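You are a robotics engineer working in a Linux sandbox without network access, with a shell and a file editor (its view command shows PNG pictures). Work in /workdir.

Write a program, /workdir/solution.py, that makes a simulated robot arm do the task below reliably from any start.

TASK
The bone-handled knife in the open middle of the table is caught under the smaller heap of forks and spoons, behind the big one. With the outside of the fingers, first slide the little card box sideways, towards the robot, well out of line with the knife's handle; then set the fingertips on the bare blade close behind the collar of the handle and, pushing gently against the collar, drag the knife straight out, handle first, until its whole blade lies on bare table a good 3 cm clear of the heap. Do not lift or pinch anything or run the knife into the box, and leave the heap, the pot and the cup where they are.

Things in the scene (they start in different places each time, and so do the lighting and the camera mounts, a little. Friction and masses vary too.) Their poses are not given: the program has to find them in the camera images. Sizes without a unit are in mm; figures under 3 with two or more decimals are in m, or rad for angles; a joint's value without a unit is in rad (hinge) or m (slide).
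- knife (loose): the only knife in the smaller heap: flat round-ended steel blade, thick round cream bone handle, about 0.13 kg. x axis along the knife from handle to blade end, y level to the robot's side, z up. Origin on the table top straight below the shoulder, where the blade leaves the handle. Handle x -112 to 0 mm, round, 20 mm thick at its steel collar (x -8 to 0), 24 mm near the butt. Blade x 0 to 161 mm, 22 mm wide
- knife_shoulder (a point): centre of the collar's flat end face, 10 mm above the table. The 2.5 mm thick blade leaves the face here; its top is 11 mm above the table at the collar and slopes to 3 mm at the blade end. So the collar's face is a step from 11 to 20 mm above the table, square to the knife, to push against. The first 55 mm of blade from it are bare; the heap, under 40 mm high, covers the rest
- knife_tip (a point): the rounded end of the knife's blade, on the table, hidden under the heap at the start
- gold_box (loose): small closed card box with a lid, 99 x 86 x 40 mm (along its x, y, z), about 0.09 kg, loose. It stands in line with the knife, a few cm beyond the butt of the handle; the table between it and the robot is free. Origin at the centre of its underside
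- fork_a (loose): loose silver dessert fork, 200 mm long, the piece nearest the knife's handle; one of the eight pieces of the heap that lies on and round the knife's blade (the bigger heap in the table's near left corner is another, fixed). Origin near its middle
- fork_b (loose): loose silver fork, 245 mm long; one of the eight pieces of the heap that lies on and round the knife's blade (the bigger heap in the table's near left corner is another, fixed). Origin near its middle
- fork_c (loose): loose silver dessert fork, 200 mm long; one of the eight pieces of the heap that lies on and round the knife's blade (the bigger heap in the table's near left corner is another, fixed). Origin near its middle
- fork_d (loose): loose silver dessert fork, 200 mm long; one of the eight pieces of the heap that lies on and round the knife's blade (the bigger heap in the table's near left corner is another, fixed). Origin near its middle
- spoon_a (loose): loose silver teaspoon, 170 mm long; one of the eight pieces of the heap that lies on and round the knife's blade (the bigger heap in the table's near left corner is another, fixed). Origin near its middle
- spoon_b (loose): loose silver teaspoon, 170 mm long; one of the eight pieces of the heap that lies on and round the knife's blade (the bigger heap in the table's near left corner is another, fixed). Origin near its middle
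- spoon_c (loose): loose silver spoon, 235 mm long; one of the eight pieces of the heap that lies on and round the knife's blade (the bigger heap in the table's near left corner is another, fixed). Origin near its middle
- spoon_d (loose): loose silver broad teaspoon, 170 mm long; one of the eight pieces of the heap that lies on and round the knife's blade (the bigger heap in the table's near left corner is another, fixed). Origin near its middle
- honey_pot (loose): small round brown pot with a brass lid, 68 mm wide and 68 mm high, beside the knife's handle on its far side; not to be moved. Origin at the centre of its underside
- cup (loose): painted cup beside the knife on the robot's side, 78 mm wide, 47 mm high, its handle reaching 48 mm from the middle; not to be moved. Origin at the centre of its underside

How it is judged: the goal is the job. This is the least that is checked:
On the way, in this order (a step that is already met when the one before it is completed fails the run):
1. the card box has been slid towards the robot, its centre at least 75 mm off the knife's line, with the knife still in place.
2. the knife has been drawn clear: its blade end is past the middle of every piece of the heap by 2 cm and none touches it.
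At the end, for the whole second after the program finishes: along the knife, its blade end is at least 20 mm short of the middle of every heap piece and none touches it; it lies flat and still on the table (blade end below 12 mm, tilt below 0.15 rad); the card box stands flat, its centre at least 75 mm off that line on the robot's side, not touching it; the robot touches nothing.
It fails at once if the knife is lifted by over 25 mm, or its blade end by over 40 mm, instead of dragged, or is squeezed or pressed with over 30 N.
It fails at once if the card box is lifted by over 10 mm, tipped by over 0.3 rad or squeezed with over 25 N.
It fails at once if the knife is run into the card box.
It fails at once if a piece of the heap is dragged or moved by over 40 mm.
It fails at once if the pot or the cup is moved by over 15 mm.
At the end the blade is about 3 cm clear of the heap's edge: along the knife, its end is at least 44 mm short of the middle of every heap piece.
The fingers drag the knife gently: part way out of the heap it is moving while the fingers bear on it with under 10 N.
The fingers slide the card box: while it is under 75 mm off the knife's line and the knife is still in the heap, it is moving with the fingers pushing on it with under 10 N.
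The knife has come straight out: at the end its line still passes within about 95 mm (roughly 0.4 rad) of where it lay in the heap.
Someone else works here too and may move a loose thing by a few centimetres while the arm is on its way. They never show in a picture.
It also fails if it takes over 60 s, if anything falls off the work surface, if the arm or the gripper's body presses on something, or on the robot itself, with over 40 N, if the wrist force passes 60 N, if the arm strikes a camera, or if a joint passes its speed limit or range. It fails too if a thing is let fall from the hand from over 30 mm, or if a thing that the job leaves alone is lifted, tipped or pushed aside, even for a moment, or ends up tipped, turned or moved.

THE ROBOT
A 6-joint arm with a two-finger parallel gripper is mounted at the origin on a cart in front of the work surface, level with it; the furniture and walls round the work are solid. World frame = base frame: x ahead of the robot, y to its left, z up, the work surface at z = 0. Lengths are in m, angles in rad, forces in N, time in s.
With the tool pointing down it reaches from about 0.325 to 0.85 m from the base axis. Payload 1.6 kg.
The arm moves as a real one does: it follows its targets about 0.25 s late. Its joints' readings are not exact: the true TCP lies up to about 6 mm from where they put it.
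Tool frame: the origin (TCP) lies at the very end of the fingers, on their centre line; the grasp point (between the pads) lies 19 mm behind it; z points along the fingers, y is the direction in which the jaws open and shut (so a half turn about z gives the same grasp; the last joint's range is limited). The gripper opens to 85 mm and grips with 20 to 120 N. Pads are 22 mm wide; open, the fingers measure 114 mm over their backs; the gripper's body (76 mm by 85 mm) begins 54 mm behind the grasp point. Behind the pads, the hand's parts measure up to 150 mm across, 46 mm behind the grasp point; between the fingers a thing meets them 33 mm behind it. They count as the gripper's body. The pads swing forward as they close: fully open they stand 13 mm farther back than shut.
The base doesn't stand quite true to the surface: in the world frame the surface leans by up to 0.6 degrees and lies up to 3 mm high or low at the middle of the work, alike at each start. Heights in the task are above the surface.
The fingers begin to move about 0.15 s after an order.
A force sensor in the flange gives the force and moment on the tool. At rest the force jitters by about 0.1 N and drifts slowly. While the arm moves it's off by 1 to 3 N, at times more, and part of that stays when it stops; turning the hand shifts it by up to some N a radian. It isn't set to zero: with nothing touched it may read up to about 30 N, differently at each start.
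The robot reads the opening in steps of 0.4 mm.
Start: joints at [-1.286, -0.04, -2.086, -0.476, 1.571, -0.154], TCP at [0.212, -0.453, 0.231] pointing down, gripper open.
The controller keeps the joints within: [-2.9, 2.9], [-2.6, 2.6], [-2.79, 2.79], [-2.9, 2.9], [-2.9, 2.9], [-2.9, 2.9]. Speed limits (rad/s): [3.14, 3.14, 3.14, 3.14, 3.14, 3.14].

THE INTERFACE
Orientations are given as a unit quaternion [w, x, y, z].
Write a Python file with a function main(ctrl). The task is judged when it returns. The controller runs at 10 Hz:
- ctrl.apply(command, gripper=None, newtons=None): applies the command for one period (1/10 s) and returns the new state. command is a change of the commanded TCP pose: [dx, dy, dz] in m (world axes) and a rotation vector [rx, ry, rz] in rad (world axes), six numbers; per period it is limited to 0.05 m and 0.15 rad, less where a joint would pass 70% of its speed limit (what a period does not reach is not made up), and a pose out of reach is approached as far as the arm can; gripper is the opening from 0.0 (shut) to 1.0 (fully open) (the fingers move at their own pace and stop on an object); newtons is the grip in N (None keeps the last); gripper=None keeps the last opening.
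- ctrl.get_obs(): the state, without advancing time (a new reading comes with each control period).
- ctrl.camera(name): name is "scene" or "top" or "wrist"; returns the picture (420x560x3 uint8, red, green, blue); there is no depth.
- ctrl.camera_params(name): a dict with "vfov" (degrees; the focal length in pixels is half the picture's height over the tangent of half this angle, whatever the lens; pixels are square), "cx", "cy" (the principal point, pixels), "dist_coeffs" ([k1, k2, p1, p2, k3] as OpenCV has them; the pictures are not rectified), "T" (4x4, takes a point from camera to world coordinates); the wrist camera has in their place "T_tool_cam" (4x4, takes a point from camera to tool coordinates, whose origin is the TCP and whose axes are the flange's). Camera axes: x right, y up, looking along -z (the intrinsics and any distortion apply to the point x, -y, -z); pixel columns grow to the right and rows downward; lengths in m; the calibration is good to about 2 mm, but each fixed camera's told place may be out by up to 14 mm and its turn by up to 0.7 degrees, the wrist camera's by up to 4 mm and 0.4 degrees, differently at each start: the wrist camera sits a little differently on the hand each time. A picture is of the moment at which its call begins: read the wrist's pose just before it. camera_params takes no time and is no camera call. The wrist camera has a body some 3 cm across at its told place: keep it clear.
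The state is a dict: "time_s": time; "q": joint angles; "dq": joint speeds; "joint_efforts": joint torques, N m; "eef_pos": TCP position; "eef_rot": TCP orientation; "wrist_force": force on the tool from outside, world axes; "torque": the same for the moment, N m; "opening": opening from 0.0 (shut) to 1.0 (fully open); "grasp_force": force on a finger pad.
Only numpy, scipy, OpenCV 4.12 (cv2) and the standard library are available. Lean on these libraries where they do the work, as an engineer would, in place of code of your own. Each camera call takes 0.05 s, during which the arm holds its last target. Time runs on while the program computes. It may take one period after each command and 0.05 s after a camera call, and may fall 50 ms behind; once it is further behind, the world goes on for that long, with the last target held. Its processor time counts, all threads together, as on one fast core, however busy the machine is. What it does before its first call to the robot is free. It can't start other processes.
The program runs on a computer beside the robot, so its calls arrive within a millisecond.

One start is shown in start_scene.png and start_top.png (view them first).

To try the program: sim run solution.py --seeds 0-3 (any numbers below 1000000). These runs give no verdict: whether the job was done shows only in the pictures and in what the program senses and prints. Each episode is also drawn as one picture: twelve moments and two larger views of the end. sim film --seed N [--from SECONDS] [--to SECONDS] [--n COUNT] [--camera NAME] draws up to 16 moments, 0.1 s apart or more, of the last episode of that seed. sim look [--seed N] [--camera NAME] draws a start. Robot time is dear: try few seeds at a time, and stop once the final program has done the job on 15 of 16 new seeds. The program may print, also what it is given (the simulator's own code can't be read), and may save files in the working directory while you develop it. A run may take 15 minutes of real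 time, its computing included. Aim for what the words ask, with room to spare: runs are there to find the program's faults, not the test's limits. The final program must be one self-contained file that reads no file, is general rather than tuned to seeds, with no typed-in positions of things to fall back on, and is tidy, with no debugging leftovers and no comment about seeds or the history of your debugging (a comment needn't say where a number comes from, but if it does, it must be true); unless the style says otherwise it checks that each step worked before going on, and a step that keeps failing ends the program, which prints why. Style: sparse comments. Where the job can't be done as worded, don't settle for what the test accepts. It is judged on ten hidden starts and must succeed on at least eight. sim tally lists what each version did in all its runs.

View /workdir/start_scene.png

View /workdir/start_top.png

```bash
cd /workdir; ls -la; sim --help; nproc; python3 -c "import cv2,scipy,numpy;print(cv2.__version__,scipy.__version__,numpy.__version__)"; python3 -c "import matplotlib, PIL"
```

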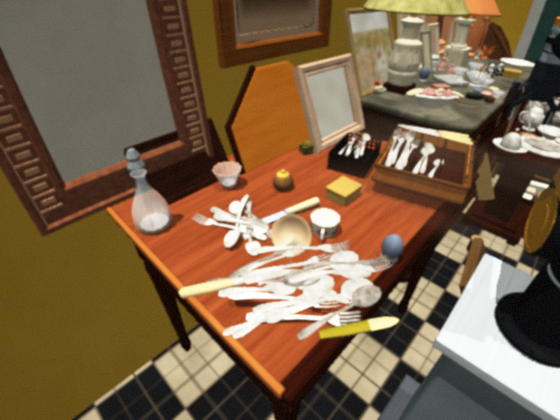

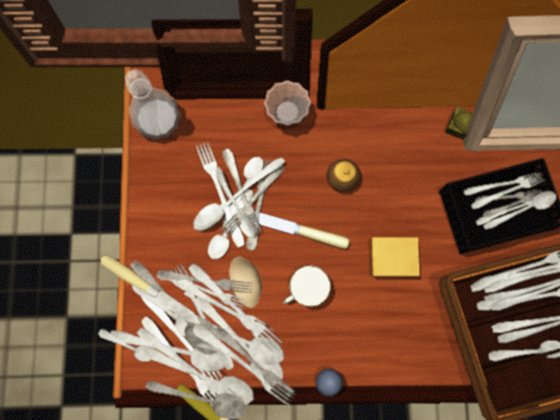

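```text
total 820
drwxr-xr-x  3 agent agent   4096 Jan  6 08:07 .
drwxr-xr-x 23 root  root    4096 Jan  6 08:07 ..
drwxr-xr-x  2 agent agent   4096 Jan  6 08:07 pics
-rw-r--r--  1 agent agent 401556 Jan  1  1970 start_scene.png
-rw-r--r--  1 agent agent 420623 Jan  1  1970 start_top.png
usage: sim [-h] {run,look,film,tally} ...

positional arguments:
  {run,look,film,tally}

options:
  -h, --help            show this help message and exit
4
4.12.0 1.16.1 2.3.5
Traceback (most recent call last):
  File "<string>", line 1, in <module>
    import matplotlib, PIL
ModuleNotFoundError: No module named 'matplotlib'
```

```bash
cd /workdir; sim run --help; sim look --help; sim film --help; sim tally; ls pics; for s in 0 1 2 3 4 5; do sim look --seed $s --camera top; done; ls pics
```

```text
usage: sim run [-h] [--seeds SEEDS] [--film] program

positional arguments:
  program

options:
  -h, --help     show this help message and exit
  --seeds SEEDS
  --film
usage: sim look [-h] [--seed SEED] [--camera CAMERA]

options:
  -h, --help       show this help message and exit
  --seed SEED
  --camera CAMERA
usage: sim film [-h] [--seed SEED] [--from START] [--to STOP] [--n N]
                [--camera CAMERA]

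options:
  -h, --help       show this help message and exit
  --seed SEED
  --from START
  --to STOP
  --n N
  --camera CAMERA
no runs yet
picture: /workdir/pics/look_1.png
picture: /workdir/pics/look_2.png
picture: /workdir/pics/look_3.png
picture: /workdir/pics/look_4.png
picture: /workdir/pics/look_5.png
picture: /workdir/pics/look_6.png
look_1.png
look_2.png
look_3.png
look_4.png
look_5.png
look_6.png
```

```bash
cd /workdir; for s in 6 7 8 9 10 11; do sim look --seed $s --camera top; done; sim look --seed 0 --camera wrist;  python3 -c "
import cv2,numpy as np
ims=[cv2.imread(f'pics/look_{i}.png') for i in range(1,13)]
print(ims[0].shape)
cv2.imwrite('m.png',np.vstack([np.hstack(ims[i:i+3]) for i in (0,3,6,9)]))"
```

View /workdir/m.png

```text
picture: /workdir/pics/look_7.png
picture: /workdir/pics/look_8.png
picture: /workdir/pics/look_9.png
picture: /workdir/pics/look_10.png
picture: /workdir/pics/look_11.png
picture: /workdir/pics/look_12.png
picture: /workdir/pics/look_13.png
(420, 560, 3)
```

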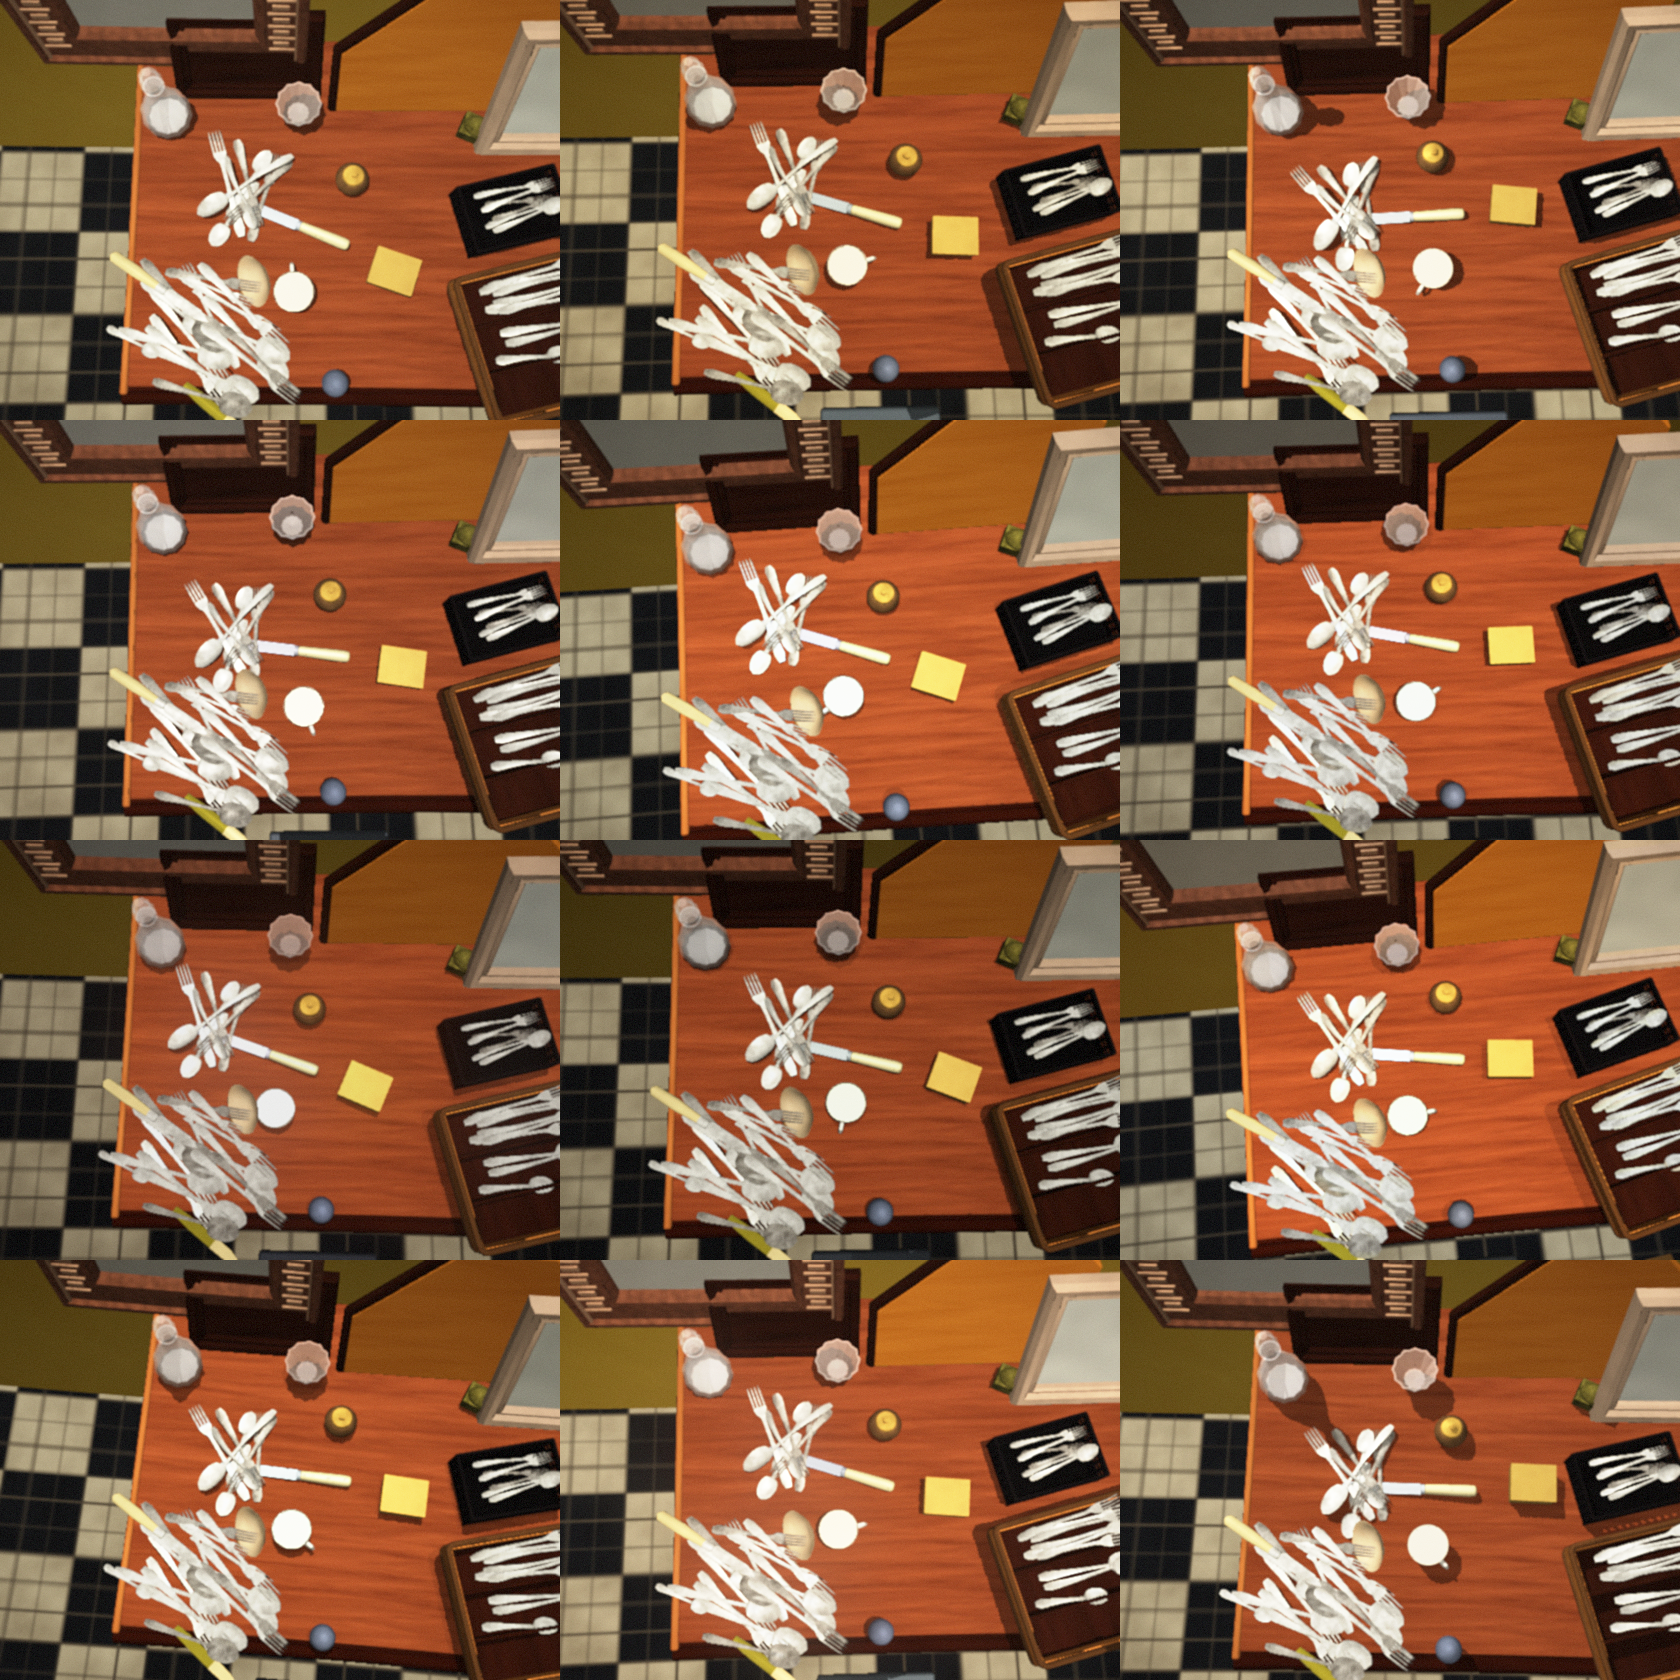

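```bash
cd /workdir; mkdir -p d; cat > probe.py <<'E'
import numpy as np, cv2, pickle
np.set_printoptions(precision=4,suppress=True)
def main(ctrl):
    o=ctrl.get_obs(); print(o)
    D={}
    for n in ('top','scene','wrist'):
        p=ctrl.camera_params(n); print(n,p); D[n]=(ctrl.camera(n),p)
    D['obs']=o
    pickle.dump(D,open('d/p0.pkl','wb'))
E
sim run probe.py --seeds 0
```

View /workdir/pics/look_13.png

```text
seed 0: ran (1.45 s)
  peaks (forces smoothed over 0.04 s; joint_speed as a share of its limit): {'wrist_N': 0.01, 'joint_speed': 0.0}
  printed:
    {'time_s': 0.0, 'q': array([-1.2846, -0.0398, -2.0887, -0.4734,  1.5718, -0.1538]), 'dq': array([ 0.0005, -0.0005, -0.0008,  0.0002, -0.0008, -0.    ]), 'joint_efforts': array([ -0.0499, -19.6471,  16.5954,  -4.3418,  -0.0184,   0.0246]), 'eef_pos': array([ 0.2128, -0.451 ,  0.2296]), 'eef_rot': array([-0.0019,  0.8444, -0.5358, -0.0014]), 'wrist_force': array([  3.7123,   6.7583, -11.2961]), 'torque': array([ 0.2142, -0.0204,  0.0598]), 'grasp_force': 0.0, 'opening': 1.0008196721311475}
    top {'vfov': 34.988114041450615, 'cx': 285.00921044402, 'cy': 214.19836721413267, 'dist_coeffs': array([0.098, 0.   , 0.   , 0.   , 0.   ]), 'T': array([[-0.0031,  0.9796, -0.201 ,  0.3879],
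           [-1.    , -0.003 ,  0.0011,  0.1258],
           [ 0.0005,  0.201 ,  0.9796,  1.3353],
           [ 0.    ,  0.    ,  0.    ,  1.    ]])}
    scene {'vfov': 68.96626311726985, 'cx': 283.0469615356145, 'cy': 206.24327472045704, 'dist_coeffs': array([-0.0585,  0.    ,  0.    ,  0.    ,  0.    ]), 'T': array([[-0.7541,  0.3716, -0.5416,  0.1615],
           [-0.6562, -0.4618,  0.5968,  0.5872],
           [-0.0283,  0.8054,  0.592 ,  0.5352],
           [ 0.    ,  0.    ,  0.    ,  1.    ]])}
    wrist {'vfov': 60.17713874732776, 'cx': 278.85236320797765, 'cy': 207.1268126222746, 'dist_coeffs': array([-0.0693,  0.    ,  0.    ,  0.    ,  0.    ]), 'T_tool_cam': array([[-0.0012,  0.9637,  0.2669,  0.0677],
           [ 1.    ,  0.0012,  0.0001,  0.0105],
           [-0.0002,  0.2669, -0.9637, -0.1421],
           [ 0.    ,  0.    ,  0.    ,  1.    ]])}
1 run
```

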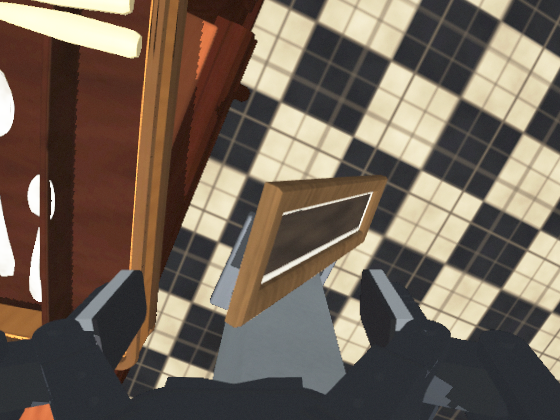

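```bash
cd /workdir; cat > t1.py <<'E'
import pickle,cv2,numpy as np
D=pickle.load(open('d/p0.pkl','rb'))
def proj(p,P):
    T=p['T'];f=210/np.tan(np.radians(p['vfov'])/2)
    c=(P-T[:3,3])@T[:3,:3]; x=c[...,0]/-c[...,2]; y=c[...,1]/c[...,2]
    k=1+p['dist_coeffs'][0]*(x*x+y*y)
    return (f*x*k+p['cx']).astype('f4'),(f*y*k+p['cy']).astype('f4')
im,p=D['top']
X,Y=np.meshgrid(1.0-np.arange(800)*.001,.55-np.arange(1000)*.001,indexing='ij')
o=cv2.remap(im,*proj(p,np.dstack([X,Y,0*X])),cv2.INTER_CUBIC)[...,::-1].copy()
for x in np.arange(.2,1,.1): cv2.line(o,(0,int((1-x)*1000)),(1000,int((1-x)*1000)),(0,255,0)); cv2.putText(o,'%.1f'%x,(0,int((1-x)*1000)),0,.5,(255,255,0))
for y in np.arange(-.4,.55,.1): cv2.line(o,(int((.55-y)*1000),0),(int((.55-y)*1000),800),(0,255,0));cv2.putText(o,'%.1f'%y,(int((.55-y)*1000),15),0,.5,(255,255,0))
cv2.imwrite('m.png',o)
for i,pts in {1:[(395,270),(325,238),(280,220),(380,200)],5:[(379,256),(305,231),(260,218),(380,200)],7:[(365,246),(292,224),(250,208),(380,180)],9:[(390,218),(320,218),(270,215),(380,170)],12:[(413,222),(330,229),(280,228),(380,180)]}.items():
    a=cv2.imread(f'pics/look_{i}.png');h=cv2.cvtColor(a,cv2.COLOR_BGR2HSV)
    print([(a[v,u,::-1].tolist(),h[v,u].tolist()) for u,v in pts])
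E
python3 t1.py
```

View /workdir/m.png

```text
[([235, 201, 97], [23, 150, 235]), ([250, 244, 197], [27, 54, 250]), ([242, 245, 245], [90, 3, 245]), ([167, 79, 43], [9, 189, 167])]
[([250, 234, 117], [26, 136, 250]), ([251, 252, 239], [32, 13, 252]), ([246, 246, 249], [120, 3, 249]), ([195, 88, 42], [9, 200, 195])]
[([235, 213, 104], [25, 142, 235]), ([235, 229, 177], [27, 63, 235]), ([236, 234, 235], [165, 2, 236]), ([150, 68, 34], [9, 197, 150])]
[([250, 230, 108], [26, 145, 250]), ([250, 252, 231], [33, 21, 252]), ([251, 252, 253], [105, 2, 253]), ([182, 82, 40], [9, 199, 182])]
[([231, 192, 88], [22, 158, 231]), ([252, 249, 214], [28, 38, 252]), ([237, 238, 240], [110, 3, 240]), ([177, 85, 49], [8, 184, 177])]
```

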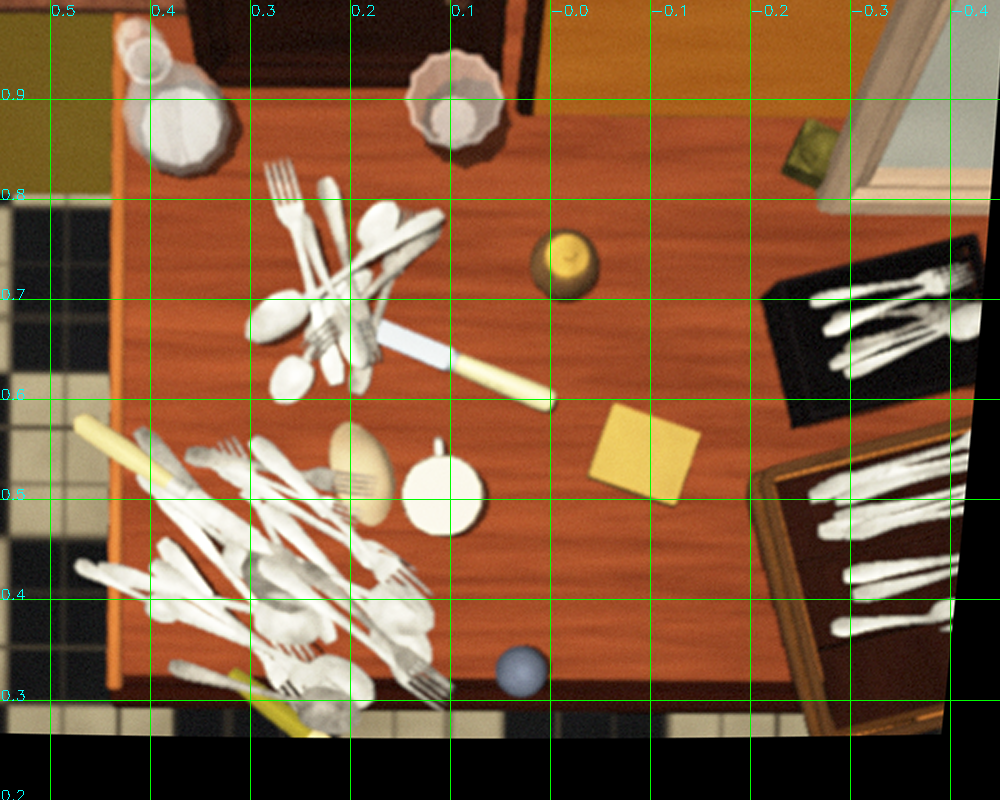

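```bash
cd /workdir; cat > probe.py <<'E'
import numpy as np, cv2, pickle, time
from scipy.spatial.transform import Rotation as Rot
np.set_printoptions(precision=4,suppress=True,linewidth=150)
def rot(o): return Rot.from_quat(np.roll(o['eef_rot'],-1))
def down(y): return Rot.from_euler('xz',[np.pi,y])
def main(ctrl):
    o=ctrl.get_obs(); S={'p':o['eef_pos'].copy(),'R':rot(o)}; L=[]; I=[]
    def step(p,R,g=None):
        o=ctrl.apply(np.r_[p-S['p'],(R*S['R'].inv()).as_rotvec()],g); S['p']=p.copy();S['R']=R; L.append((p.copy(),o)); return o
    def go(p,yaw,v=.25,g=None):
        p=np.array(p,float);p0=S['p'];R0=S['R'];w=(down(yaw)*R0.inv()).as_rotvec()
        n=int(max(np.linalg.norm(p-p0)/v,np.linalg.norm(w)/.7,.4)*10)+1
        for i in range(1,n+1):
            s=(1-np.cos(np.pi*i/n))/2; step(p0+s*(p-p0),Rot.from_rotvec(s*w)*R0,g)
        for i in range(7): o=step(S['p'],S['R'])
        print(round(o['time_s'],1),p,o['eef_pos']-p,(rot(o)*S['R'].inv()).as_rotvec(),o['wrist_force'],o['q'])
    def snap(n='wrist'):
        o=ctrl.get_obs(); I.append((n,ctrl.camera(n),ctrl.camera_params(n),o))
    snap('top')
    y=-np.pi/2-.35
    go([.58,.05,.25],y,g=0.);snap();snap('top');snap('scene')
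    go([.58,.02,.16],y);snap()
    go([.60,-.10,.10],y);snap()
    go([.615,-.115,.06],y);snap()
    go([.615,-.115,.10],y)
    go([.65,.12,.10],y);snap()
    go([.65,.12,.04],y);snap()
    go([.65,.12,.10],y)
    go([.45,-.03,.10],y)
    go([.45,-.03,.015],y)
    f0=ctrl.get_obs()['wrist_force']
    for i in range(60):
        o=step(S['p']-[0,0,.0005],S['R']); print(S['p'][2].round(4),o['eef_pos'],o['wrist_force']-f0)
        if o['wrist_force'][2]-f0[2]>3: break
    for i in range(6):
        o=step(S['p'],S['R']); print(S['p'][2].round(4),o['eef_pos'],o['wrist_force']-f0)
    for i in range(14):
        o=step(S['p']+[0,0,.0003],S['R']); print(S['p'][2].round(4),o['eef_pos'],o['wrist_force']-f0)
    go([.45,-.03,.02],y)
    f0=ctrl.get_obs()['wrist_force']
    for i in range(40):
        o=step(S['p']+[0,-.003*(i<30),0],S['R']); print(o['eef_pos']-S['p'],o['wrist_force']-f0)
    pickle.dump((I,L),open('d/p1.pkl','wb'))
E
sim run probe.py --seeds 0; python3 -c "
import pickle,cv2,numpy as np
I,L=pickle.load(open('d/p1.pkl','rb'))
ims=[i[1][...,::-1] for i in I]
cv2.imwrite('m.png',np.vstack([np.hstack(ims[i:i+3]) for i in (0,3,6)]))"
```

View /workdir/m.png

```text
seed 0: ran (28.85 s)
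  peaks (forces smoothed over 0.04 s; joint_speed as a share of its limit): {'wrist_N': 36.98, 'joint_speed': 0.43}
  printed:
    3.2 [0.58 0.05 0.25] [-0.0004 -0.0018  0.0017] [-0.0035  0.0031 -0.0012] [  7.7583   4.0859 -11.4267] [-0.0477  0.1555 -1.8103 -0.3922  1.5672  1.8743]
    4.6 [0.58 0.02 0.16] [-0.0002 -0.0017  0.0021] [-0.0043  0.0028 -0.0012] [  7.4813   4.5628 -11.279 ] [-0.0991  0.2813 -1.9541 -0.6622  1.5663  1.8229]
    6.0 [ 0.6 -0.1  0.1] [-0.0004 -0.0012  0.0019] [-0.0039  0.0031 -0.0008] [  7.6931   4.5303 -11.5594] [-0.2919  0.4606 -1.9185 -0.8064  1.5662  1.6297]
    7.2 [ 0.615 -0.115  0.06 ] [-0.0004 -0.002   0.0019] [-0.0038  0.003  -0.0018] [  7.0408   4.9543 -11.4475] [-0.3093  0.5805 -1.8784 -0.8865  1.5663  1.6133]
    8.4 [ 0.615 -0.115  0.1  ] [-0.0002 -0.0007  0.0015] [-0.0025  0.0029  0.0001] [  7.1707   4.6368 -10.9653] [-0.3075  0.4967 -1.8584 -0.7823  1.5676  1.6132]
    10.2 [0.65 0.12 0.1 ] [-0.0003 -0.0021  0.0017] [-0.0034  0.003  -0.0014] [  7.399    4.3013 -11.2095] [ 0.0644  0.5672 -1.7333 -0.7264  1.5676  1.9866]
    11.4 [0.65 0.12 0.04] [-0.0002 -0.0021  0.002 ] [-0.0036  0.0028 -0.0018] [  6.7237   4.2247 -11.1304] [ 0.0645  0.6862 -1.7573 -0.8697  1.5674  1.987 ]
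    12.7 [0.65 0.12 0.1 ] [-0.0005 -0.0016  0.0013] [-0.0037  0.0035 -0.0009] [  7.6873   4.6892 -11.4777] [ 0.0653  0.5679 -1.7333 -0.7267  1.5673  1.987 ]
    14.4 [ 0.45 -0.03  0.1 ] [-0.0001 -0.0016  0.0017] [-0.0041  0.0032 -0.0011] [  7.2328   4.2246 -11.3417] [-0.2385  0.1309 -2.4112 -0.9692  1.5661  1.6835]
    15.7 [ 0.45  -0.03   0.015] [-0.0002 -0.0017  0.0021] [-0.003   0.0025 -0.0015] [  7.872    3.9187 -11.5149] [-0.2393  0.4553 -2.4509 -1.3337  1.5673  1.683 ]
    0.0145 [ 0.4498 -0.0318  0.0169] [ 0.0697  0.3172 -0.097 ]
    0.014 [ 0.4497 -0.0318  0.0166] [-0.5347  0.7443  0.3782]
    0.0135 [ 0.4497 -0.0318  0.0163] [-0.3991  1.1292  0.2221]
    0.013 [ 0.4497 -0.0318  0.0158] [-0.8021  0.6903  0.1481]
    0.0125 [ 0.4497 -0.0318  0.0153] [-0.6309  0.6386  0.0103]
    0.012 [ 0.4496 -0.0318  0.0148] [-0.4622  0.5214  0.3632]
    0.0115 [ 0.4496 -0.0318  0.0143] [-0.9349  0.5859  0.642 ]
    0.011 [ 0.4496 -0.0318  0.0138] [-0.7194  0.5828  0.0945]
    0.0105 [ 0.4496 -0.0318  0.0133] [-0.576   1.0412  0.3143]
    0.01 [ 0.4495 -0.0317  0.0128] [-0.645   0.8616  0.2537]
    0.0095 [ 0.4495 -0.0317  0.0123] [-0.9582  1.1106  0.1166]
    0.009 [ 0.4495 -0.0316  0.0118] [-0.6227  0.9271  0.3205]
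    0.0085 [ 0.4494 -0.0316  0.0113] [-0.3265  0.0942  0.106 ]
    0.008 [ 0.4494 -0.0316  0.0107] [-0.3057  0.2062  0.526 ]
    0.0075 [ 0.4494 -0.0316  0.0102] [-0.9623  0.2279  0.4163]
    0.007 [ 0.4493 -0.0316  0.0097] [-1.2282  0.6052  0.2909]
    0.0065 [ 0.4493 -0.0316  0.0092] [-0.3774  0.2094 -0.0151]
    0.006 [ 0.4493 -0.0316  0.0087] [-0.8586 -0.0449  0.3127]
    0.0055 [ 0.4493 -0.0316  0.0082] [-0.5492  0.0396 -0.398 ]
    0.005 [ 0.4495 -0.0316  0.0078] [-0.9522 -0.135  -0.7463]
    0.0045 [ 0.4496 -0.0316  0.0073] [-1.1083  0.5414 -0.2383]
    0.004 [ 0.4496 -0.0316  0.0068] [-1.0195  1.0218 -0.537 ]
    0.0035 [ 0.4496 -0.0317  0.0064] [-0.731   0.8961  0.2248]
    0.003 [ 0.4497 -0.0317  0.0059] [-0.278   0.5739  0.5835]
    0.0025 [ 0.4497 -0.0317  0.0054] [-0.1566  0.5659  0.4116]
    0.002 [ 0.4497 -0.0317  0.0049] [-0.9609  0.2594  0.3602]
    0.0015 [ 0.4497 -0.0317  0.0044] [-0.4556  0.083  -0.0018]
    0.001 [ 0.4497 -0.0317  0.0039] [-0.7879  0.0363  0.4655]
    0.0005 [ 0.4497 -0.0317  0.0034] [-0.3819  0.4985  0.7195]
    -0.0 [ 0.4497 -0.0317  0.0029] [-0.5258  0.7563 -0.0194]
    -0.0005 [ 0.4497 -0.0317  0.0024] [-0.734   0.4352  0.1107]
    -0.001 [ 0.4497 -0.0317  0.0019] [-0.5545  0.3529  0.2836]
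    -0.0015 [ 0.4497 -0.0317  0.0014] [-0.1642  0.3228 -0.0409]
    -0.002 [ 0.4497 -0.0317  0.0009] [ 0.147  -0.0436  0.245 ]
    -0.0025 [ 0.4497 -0.0317  0.0004] [0.0826 0.3072 0.2074]
    -0.003 [ 0.4497 -0.0317 -0.0001] [-0.4579  0.8322  0.376 ]
    -0.0035 [ 0.4497 -0.0317 -0.0006] [-0.752   0.4551 -0.1808]
    -0.004 [ 0.4497 -0.0317 -0.0011] [-0.8468  0.5993  0.3192]
    -0.0045 [ 0.4497 -0.0317 -0.0016] [-0.419   0.6231 -0.0749]
    -0.005 [ 0.4497 -0.0317 -0.0021] [-0.3336  0.9691  0.6565]
    -0.0055 [ 0.4497 -0.0317 -0.0026] [-0.5708  0.6416  0.4503]
    -0.006 [ 0.4497 -0.0317 -0.0031] [-0.7039  0.5589  0.3024]
    -0.0065 [ 0.4497 -0.0317 -0.0036] [-0.791   0.4174  0.6954]
    -0.007 [ 0.4497 -0.0317 -0.0041] [-0.7699  0.7384  0.2559]
    -0.0075 [ 0.4497 -0.0317 -0.0046] [-0.1508  0.5412  0.7304]
    -0.008 [ 0.4497 -0.0317 -0.0051] [-0.5692  0.7669  0.2966]
    -0.0085 [ 0.4497 -0.0317 -0.0056] [-2.4672  0.8904  3.5913]
    -0.0085 [ 0.4498 -0.0317 -0.0056] [-10.8789   0.8718  14.9144]
    -0.0085 [ 0.4499 -0.0317 -0.0057] [-17.5782   1.541   22.3046]
    -0.0085 [ 0.4499 -0.0317 -0.0057] [-20.6541   2.1475  26.2343]
    -0.0085 [ 0.45   -0.0317 -0.0057] [-21.9108   1.9955  27.8561]
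    -0.0085 [ 0.45   -0.0317 -0.0057] [-23.2054   2.045   28.9055]
    -0.0085 [ 0.45   -0.0317 -0.0057] [-23.1547   2.4535  28.9917]
    -0.0082 [ 0.45   -0.0317 -0.0057] [-23.3887   2.1802  29.1087]
    -0.0079 [ 0.45   -0.0317 -0.0057] [-23.2304   2.4588  28.8029]
    -0.0076 [ 0.45   -0.0317 -0.0057] [-22.9481   2.1397  28.6629]
    -0.0073 [ 0.45   -0.0317 -0.0057] [-22.9992   1.9551  28.7987]
    -0.007 [ 0.4499 -0.0317 -0.0057] [-18.0019   1.7374  23.3466]
    -0.0067 [ 0.4499 -0.0317 -0.0056] [-12.8402   1.7663  16.3814]
    -0.0064 [ 0.4498 -0.0317 -0.0056] [-6.4865  1.3572  9.7732]
    -0.0061 [ 0.4497 -0.0317 -0.0056] [-1.6022  1.3674  3.576 ]
    -0.0058 [ 0.4496 -0.0316 -0.0055] [0.4398 0.6238 0.6698]
    -0.0055 [ 0.4496 -0.0316 -0.0051] [-0.5628  0.6374  0.1044]
    -0.0052 [ 0.4498 -0.0316 -0.0045] [-0.8044  0.751   0.4845]
    -0.0049 [ 0.4499 -0.0316 -0.004 ] [-0.8997  0.8716 -0.1732]
    -0.0046 [ 0.45   -0.0316 -0.0036] [-0.9505  0.4987 -0.2567]
    -0.0043 [ 0.4501 -0.0316 -0.0032] [-0.6165  1.2347 -0.1247]
    23.6 [ 0.45 -0.03  0.02] [-0.0003 -0.0014  0.0016] [-0.0026  0.003  -0.001 ] [  7.3354   4.74   -11.3261] [-0.2388  0.4362 -2.4511 -1.3143  1.5676  1.683 ]
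    [-0.0003  0.0014  0.0016] [-0.3292 -0.7069 -0.2742]
    [-0.0004  0.0034  0.0016] [-0.6422  0.1569 -0.4415]
    [-0.0006  0.0046  0.0015] [ 0.3355  0.219  -0.3836]
    [-0.0009  0.0051  0.0015] [ 0.4942  0.1129 -0.5551]
    [-0.0011  0.0054  0.0015] [ 0.1196  0.3078 -1.0342]
    [-0.0007  0.0055  0.0018] [0.1548 0.1967 0.419 ]
    [-0.0004  0.0054  0.002 ] [0.6555 0.294  0.2816]
    [-0.0002  0.0054  0.0023] [ 0.434  -0.2136  0.2034]
    [-0.0002  0.0054  0.0022] [-0.5927 -0.4739 -0.2931]
    [-0.0002  0.0054  0.002 ] [ 0.2288  0.3897 -0.22  ]
    [-0.0003  0.0054  0.0019] [-0.8284  0.146   0.3463]
    [-0.0003  0.0054  0.0018] [-0.9033 -0.0269 -0.4356]
    [-0.0003  0.0054  0.0017] [-0.0158 -0.3242 -0.3582]
    [-0.0003  0.0054  0.0017] [ 0.1858 -0.143  -0.4465]
    [-0.0003  0.0055  0.0017] [ 0.1841 -0.1853 -0.3131]
    [-0.0003  0.0055  0.0017] [-0.0199 -0.1317 -0.471 ]
    [-0.0003  0.0055  0.0017] [ 0.3868 -1.0062  0.0043]
    [-0.0003  0.0055  0.0017] [-0.692  -0.0149 -0.2474]
    [-0.0003  0.0055  0.0017] [ 0.0287  0.0835 -0.1843]
    [-0.0003  0.0055  0.0017] [-0.1844 -0.6833 -0.0815]
    [-0.0003  0.0055  0.0017] [ 0.1151 -0.0678 -0.0996]
    [-0.0003  0.0054  0.0017] [-0.4009 -0.0512  0.7715]
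    [-0.0003  0.0054  0.0017] [-0.208  -0.304  -0.0908]
    [-0.0003  0.0054  0.0017] [ 0.3606 -0.1531  0.5402]
    [-0.0003  0.0055  0.0017] [-0.1698 -0.1103  0.3363]
    [-0.0003  0.0055  0.0017] [-0.012  -0.7232 -0.4548]
    [-0.0003  0.0055  0.0017] [ 0.0268 -0.1631 -0.0098]
    [-0.0003  0.0055  0.0017] [ 0.2039 -0.4163 -0.2784]
    [-0.0003  0.0055  0.0017] [ 0.0452 -0.3467 -0.2216]
    [-0.0003  0.0055  0.0017] [-0.0342 -0.1749 -0.6964]
    [-0.0003  0.0025  0.0017] [-0.0219 -0.0592 -0.2775]
    [-0.0004  0.0002  0.0017] [ 0.2693 -0.6211 -0.3278]
    [-0.0006 -0.0015  0.0017] [-0.8627 -0.2897 -0.132 ]
    [-0.0007 -0.0022  0.0017] [-0.3169 -0.447  -0.3557]
    [-0.0006 -0.0021  0.0017] [-0.3011 -0.1989 -0.1994]
    [-0.0005 -0.002   0.0017] [ 0.2149 -0.2611 -0.2085]
    [-0.0004 -0.0019  0.0017] [ 0.3923 -0.2232 -0.5332]
    [-0.0004 -0.0019  0.0017] [ 0.3187 -0.353  -0.4908]
    [-0.0004 -0.0019  0.0017] [-0.026  -0.1402 -0.3473]
    [-0.0004 -0.0019  0.0017] [-0.0573 -0.0334 -0.2441]
seed 0 drawn, picture: /workdir/pics/film_2_0.png
1 run
```

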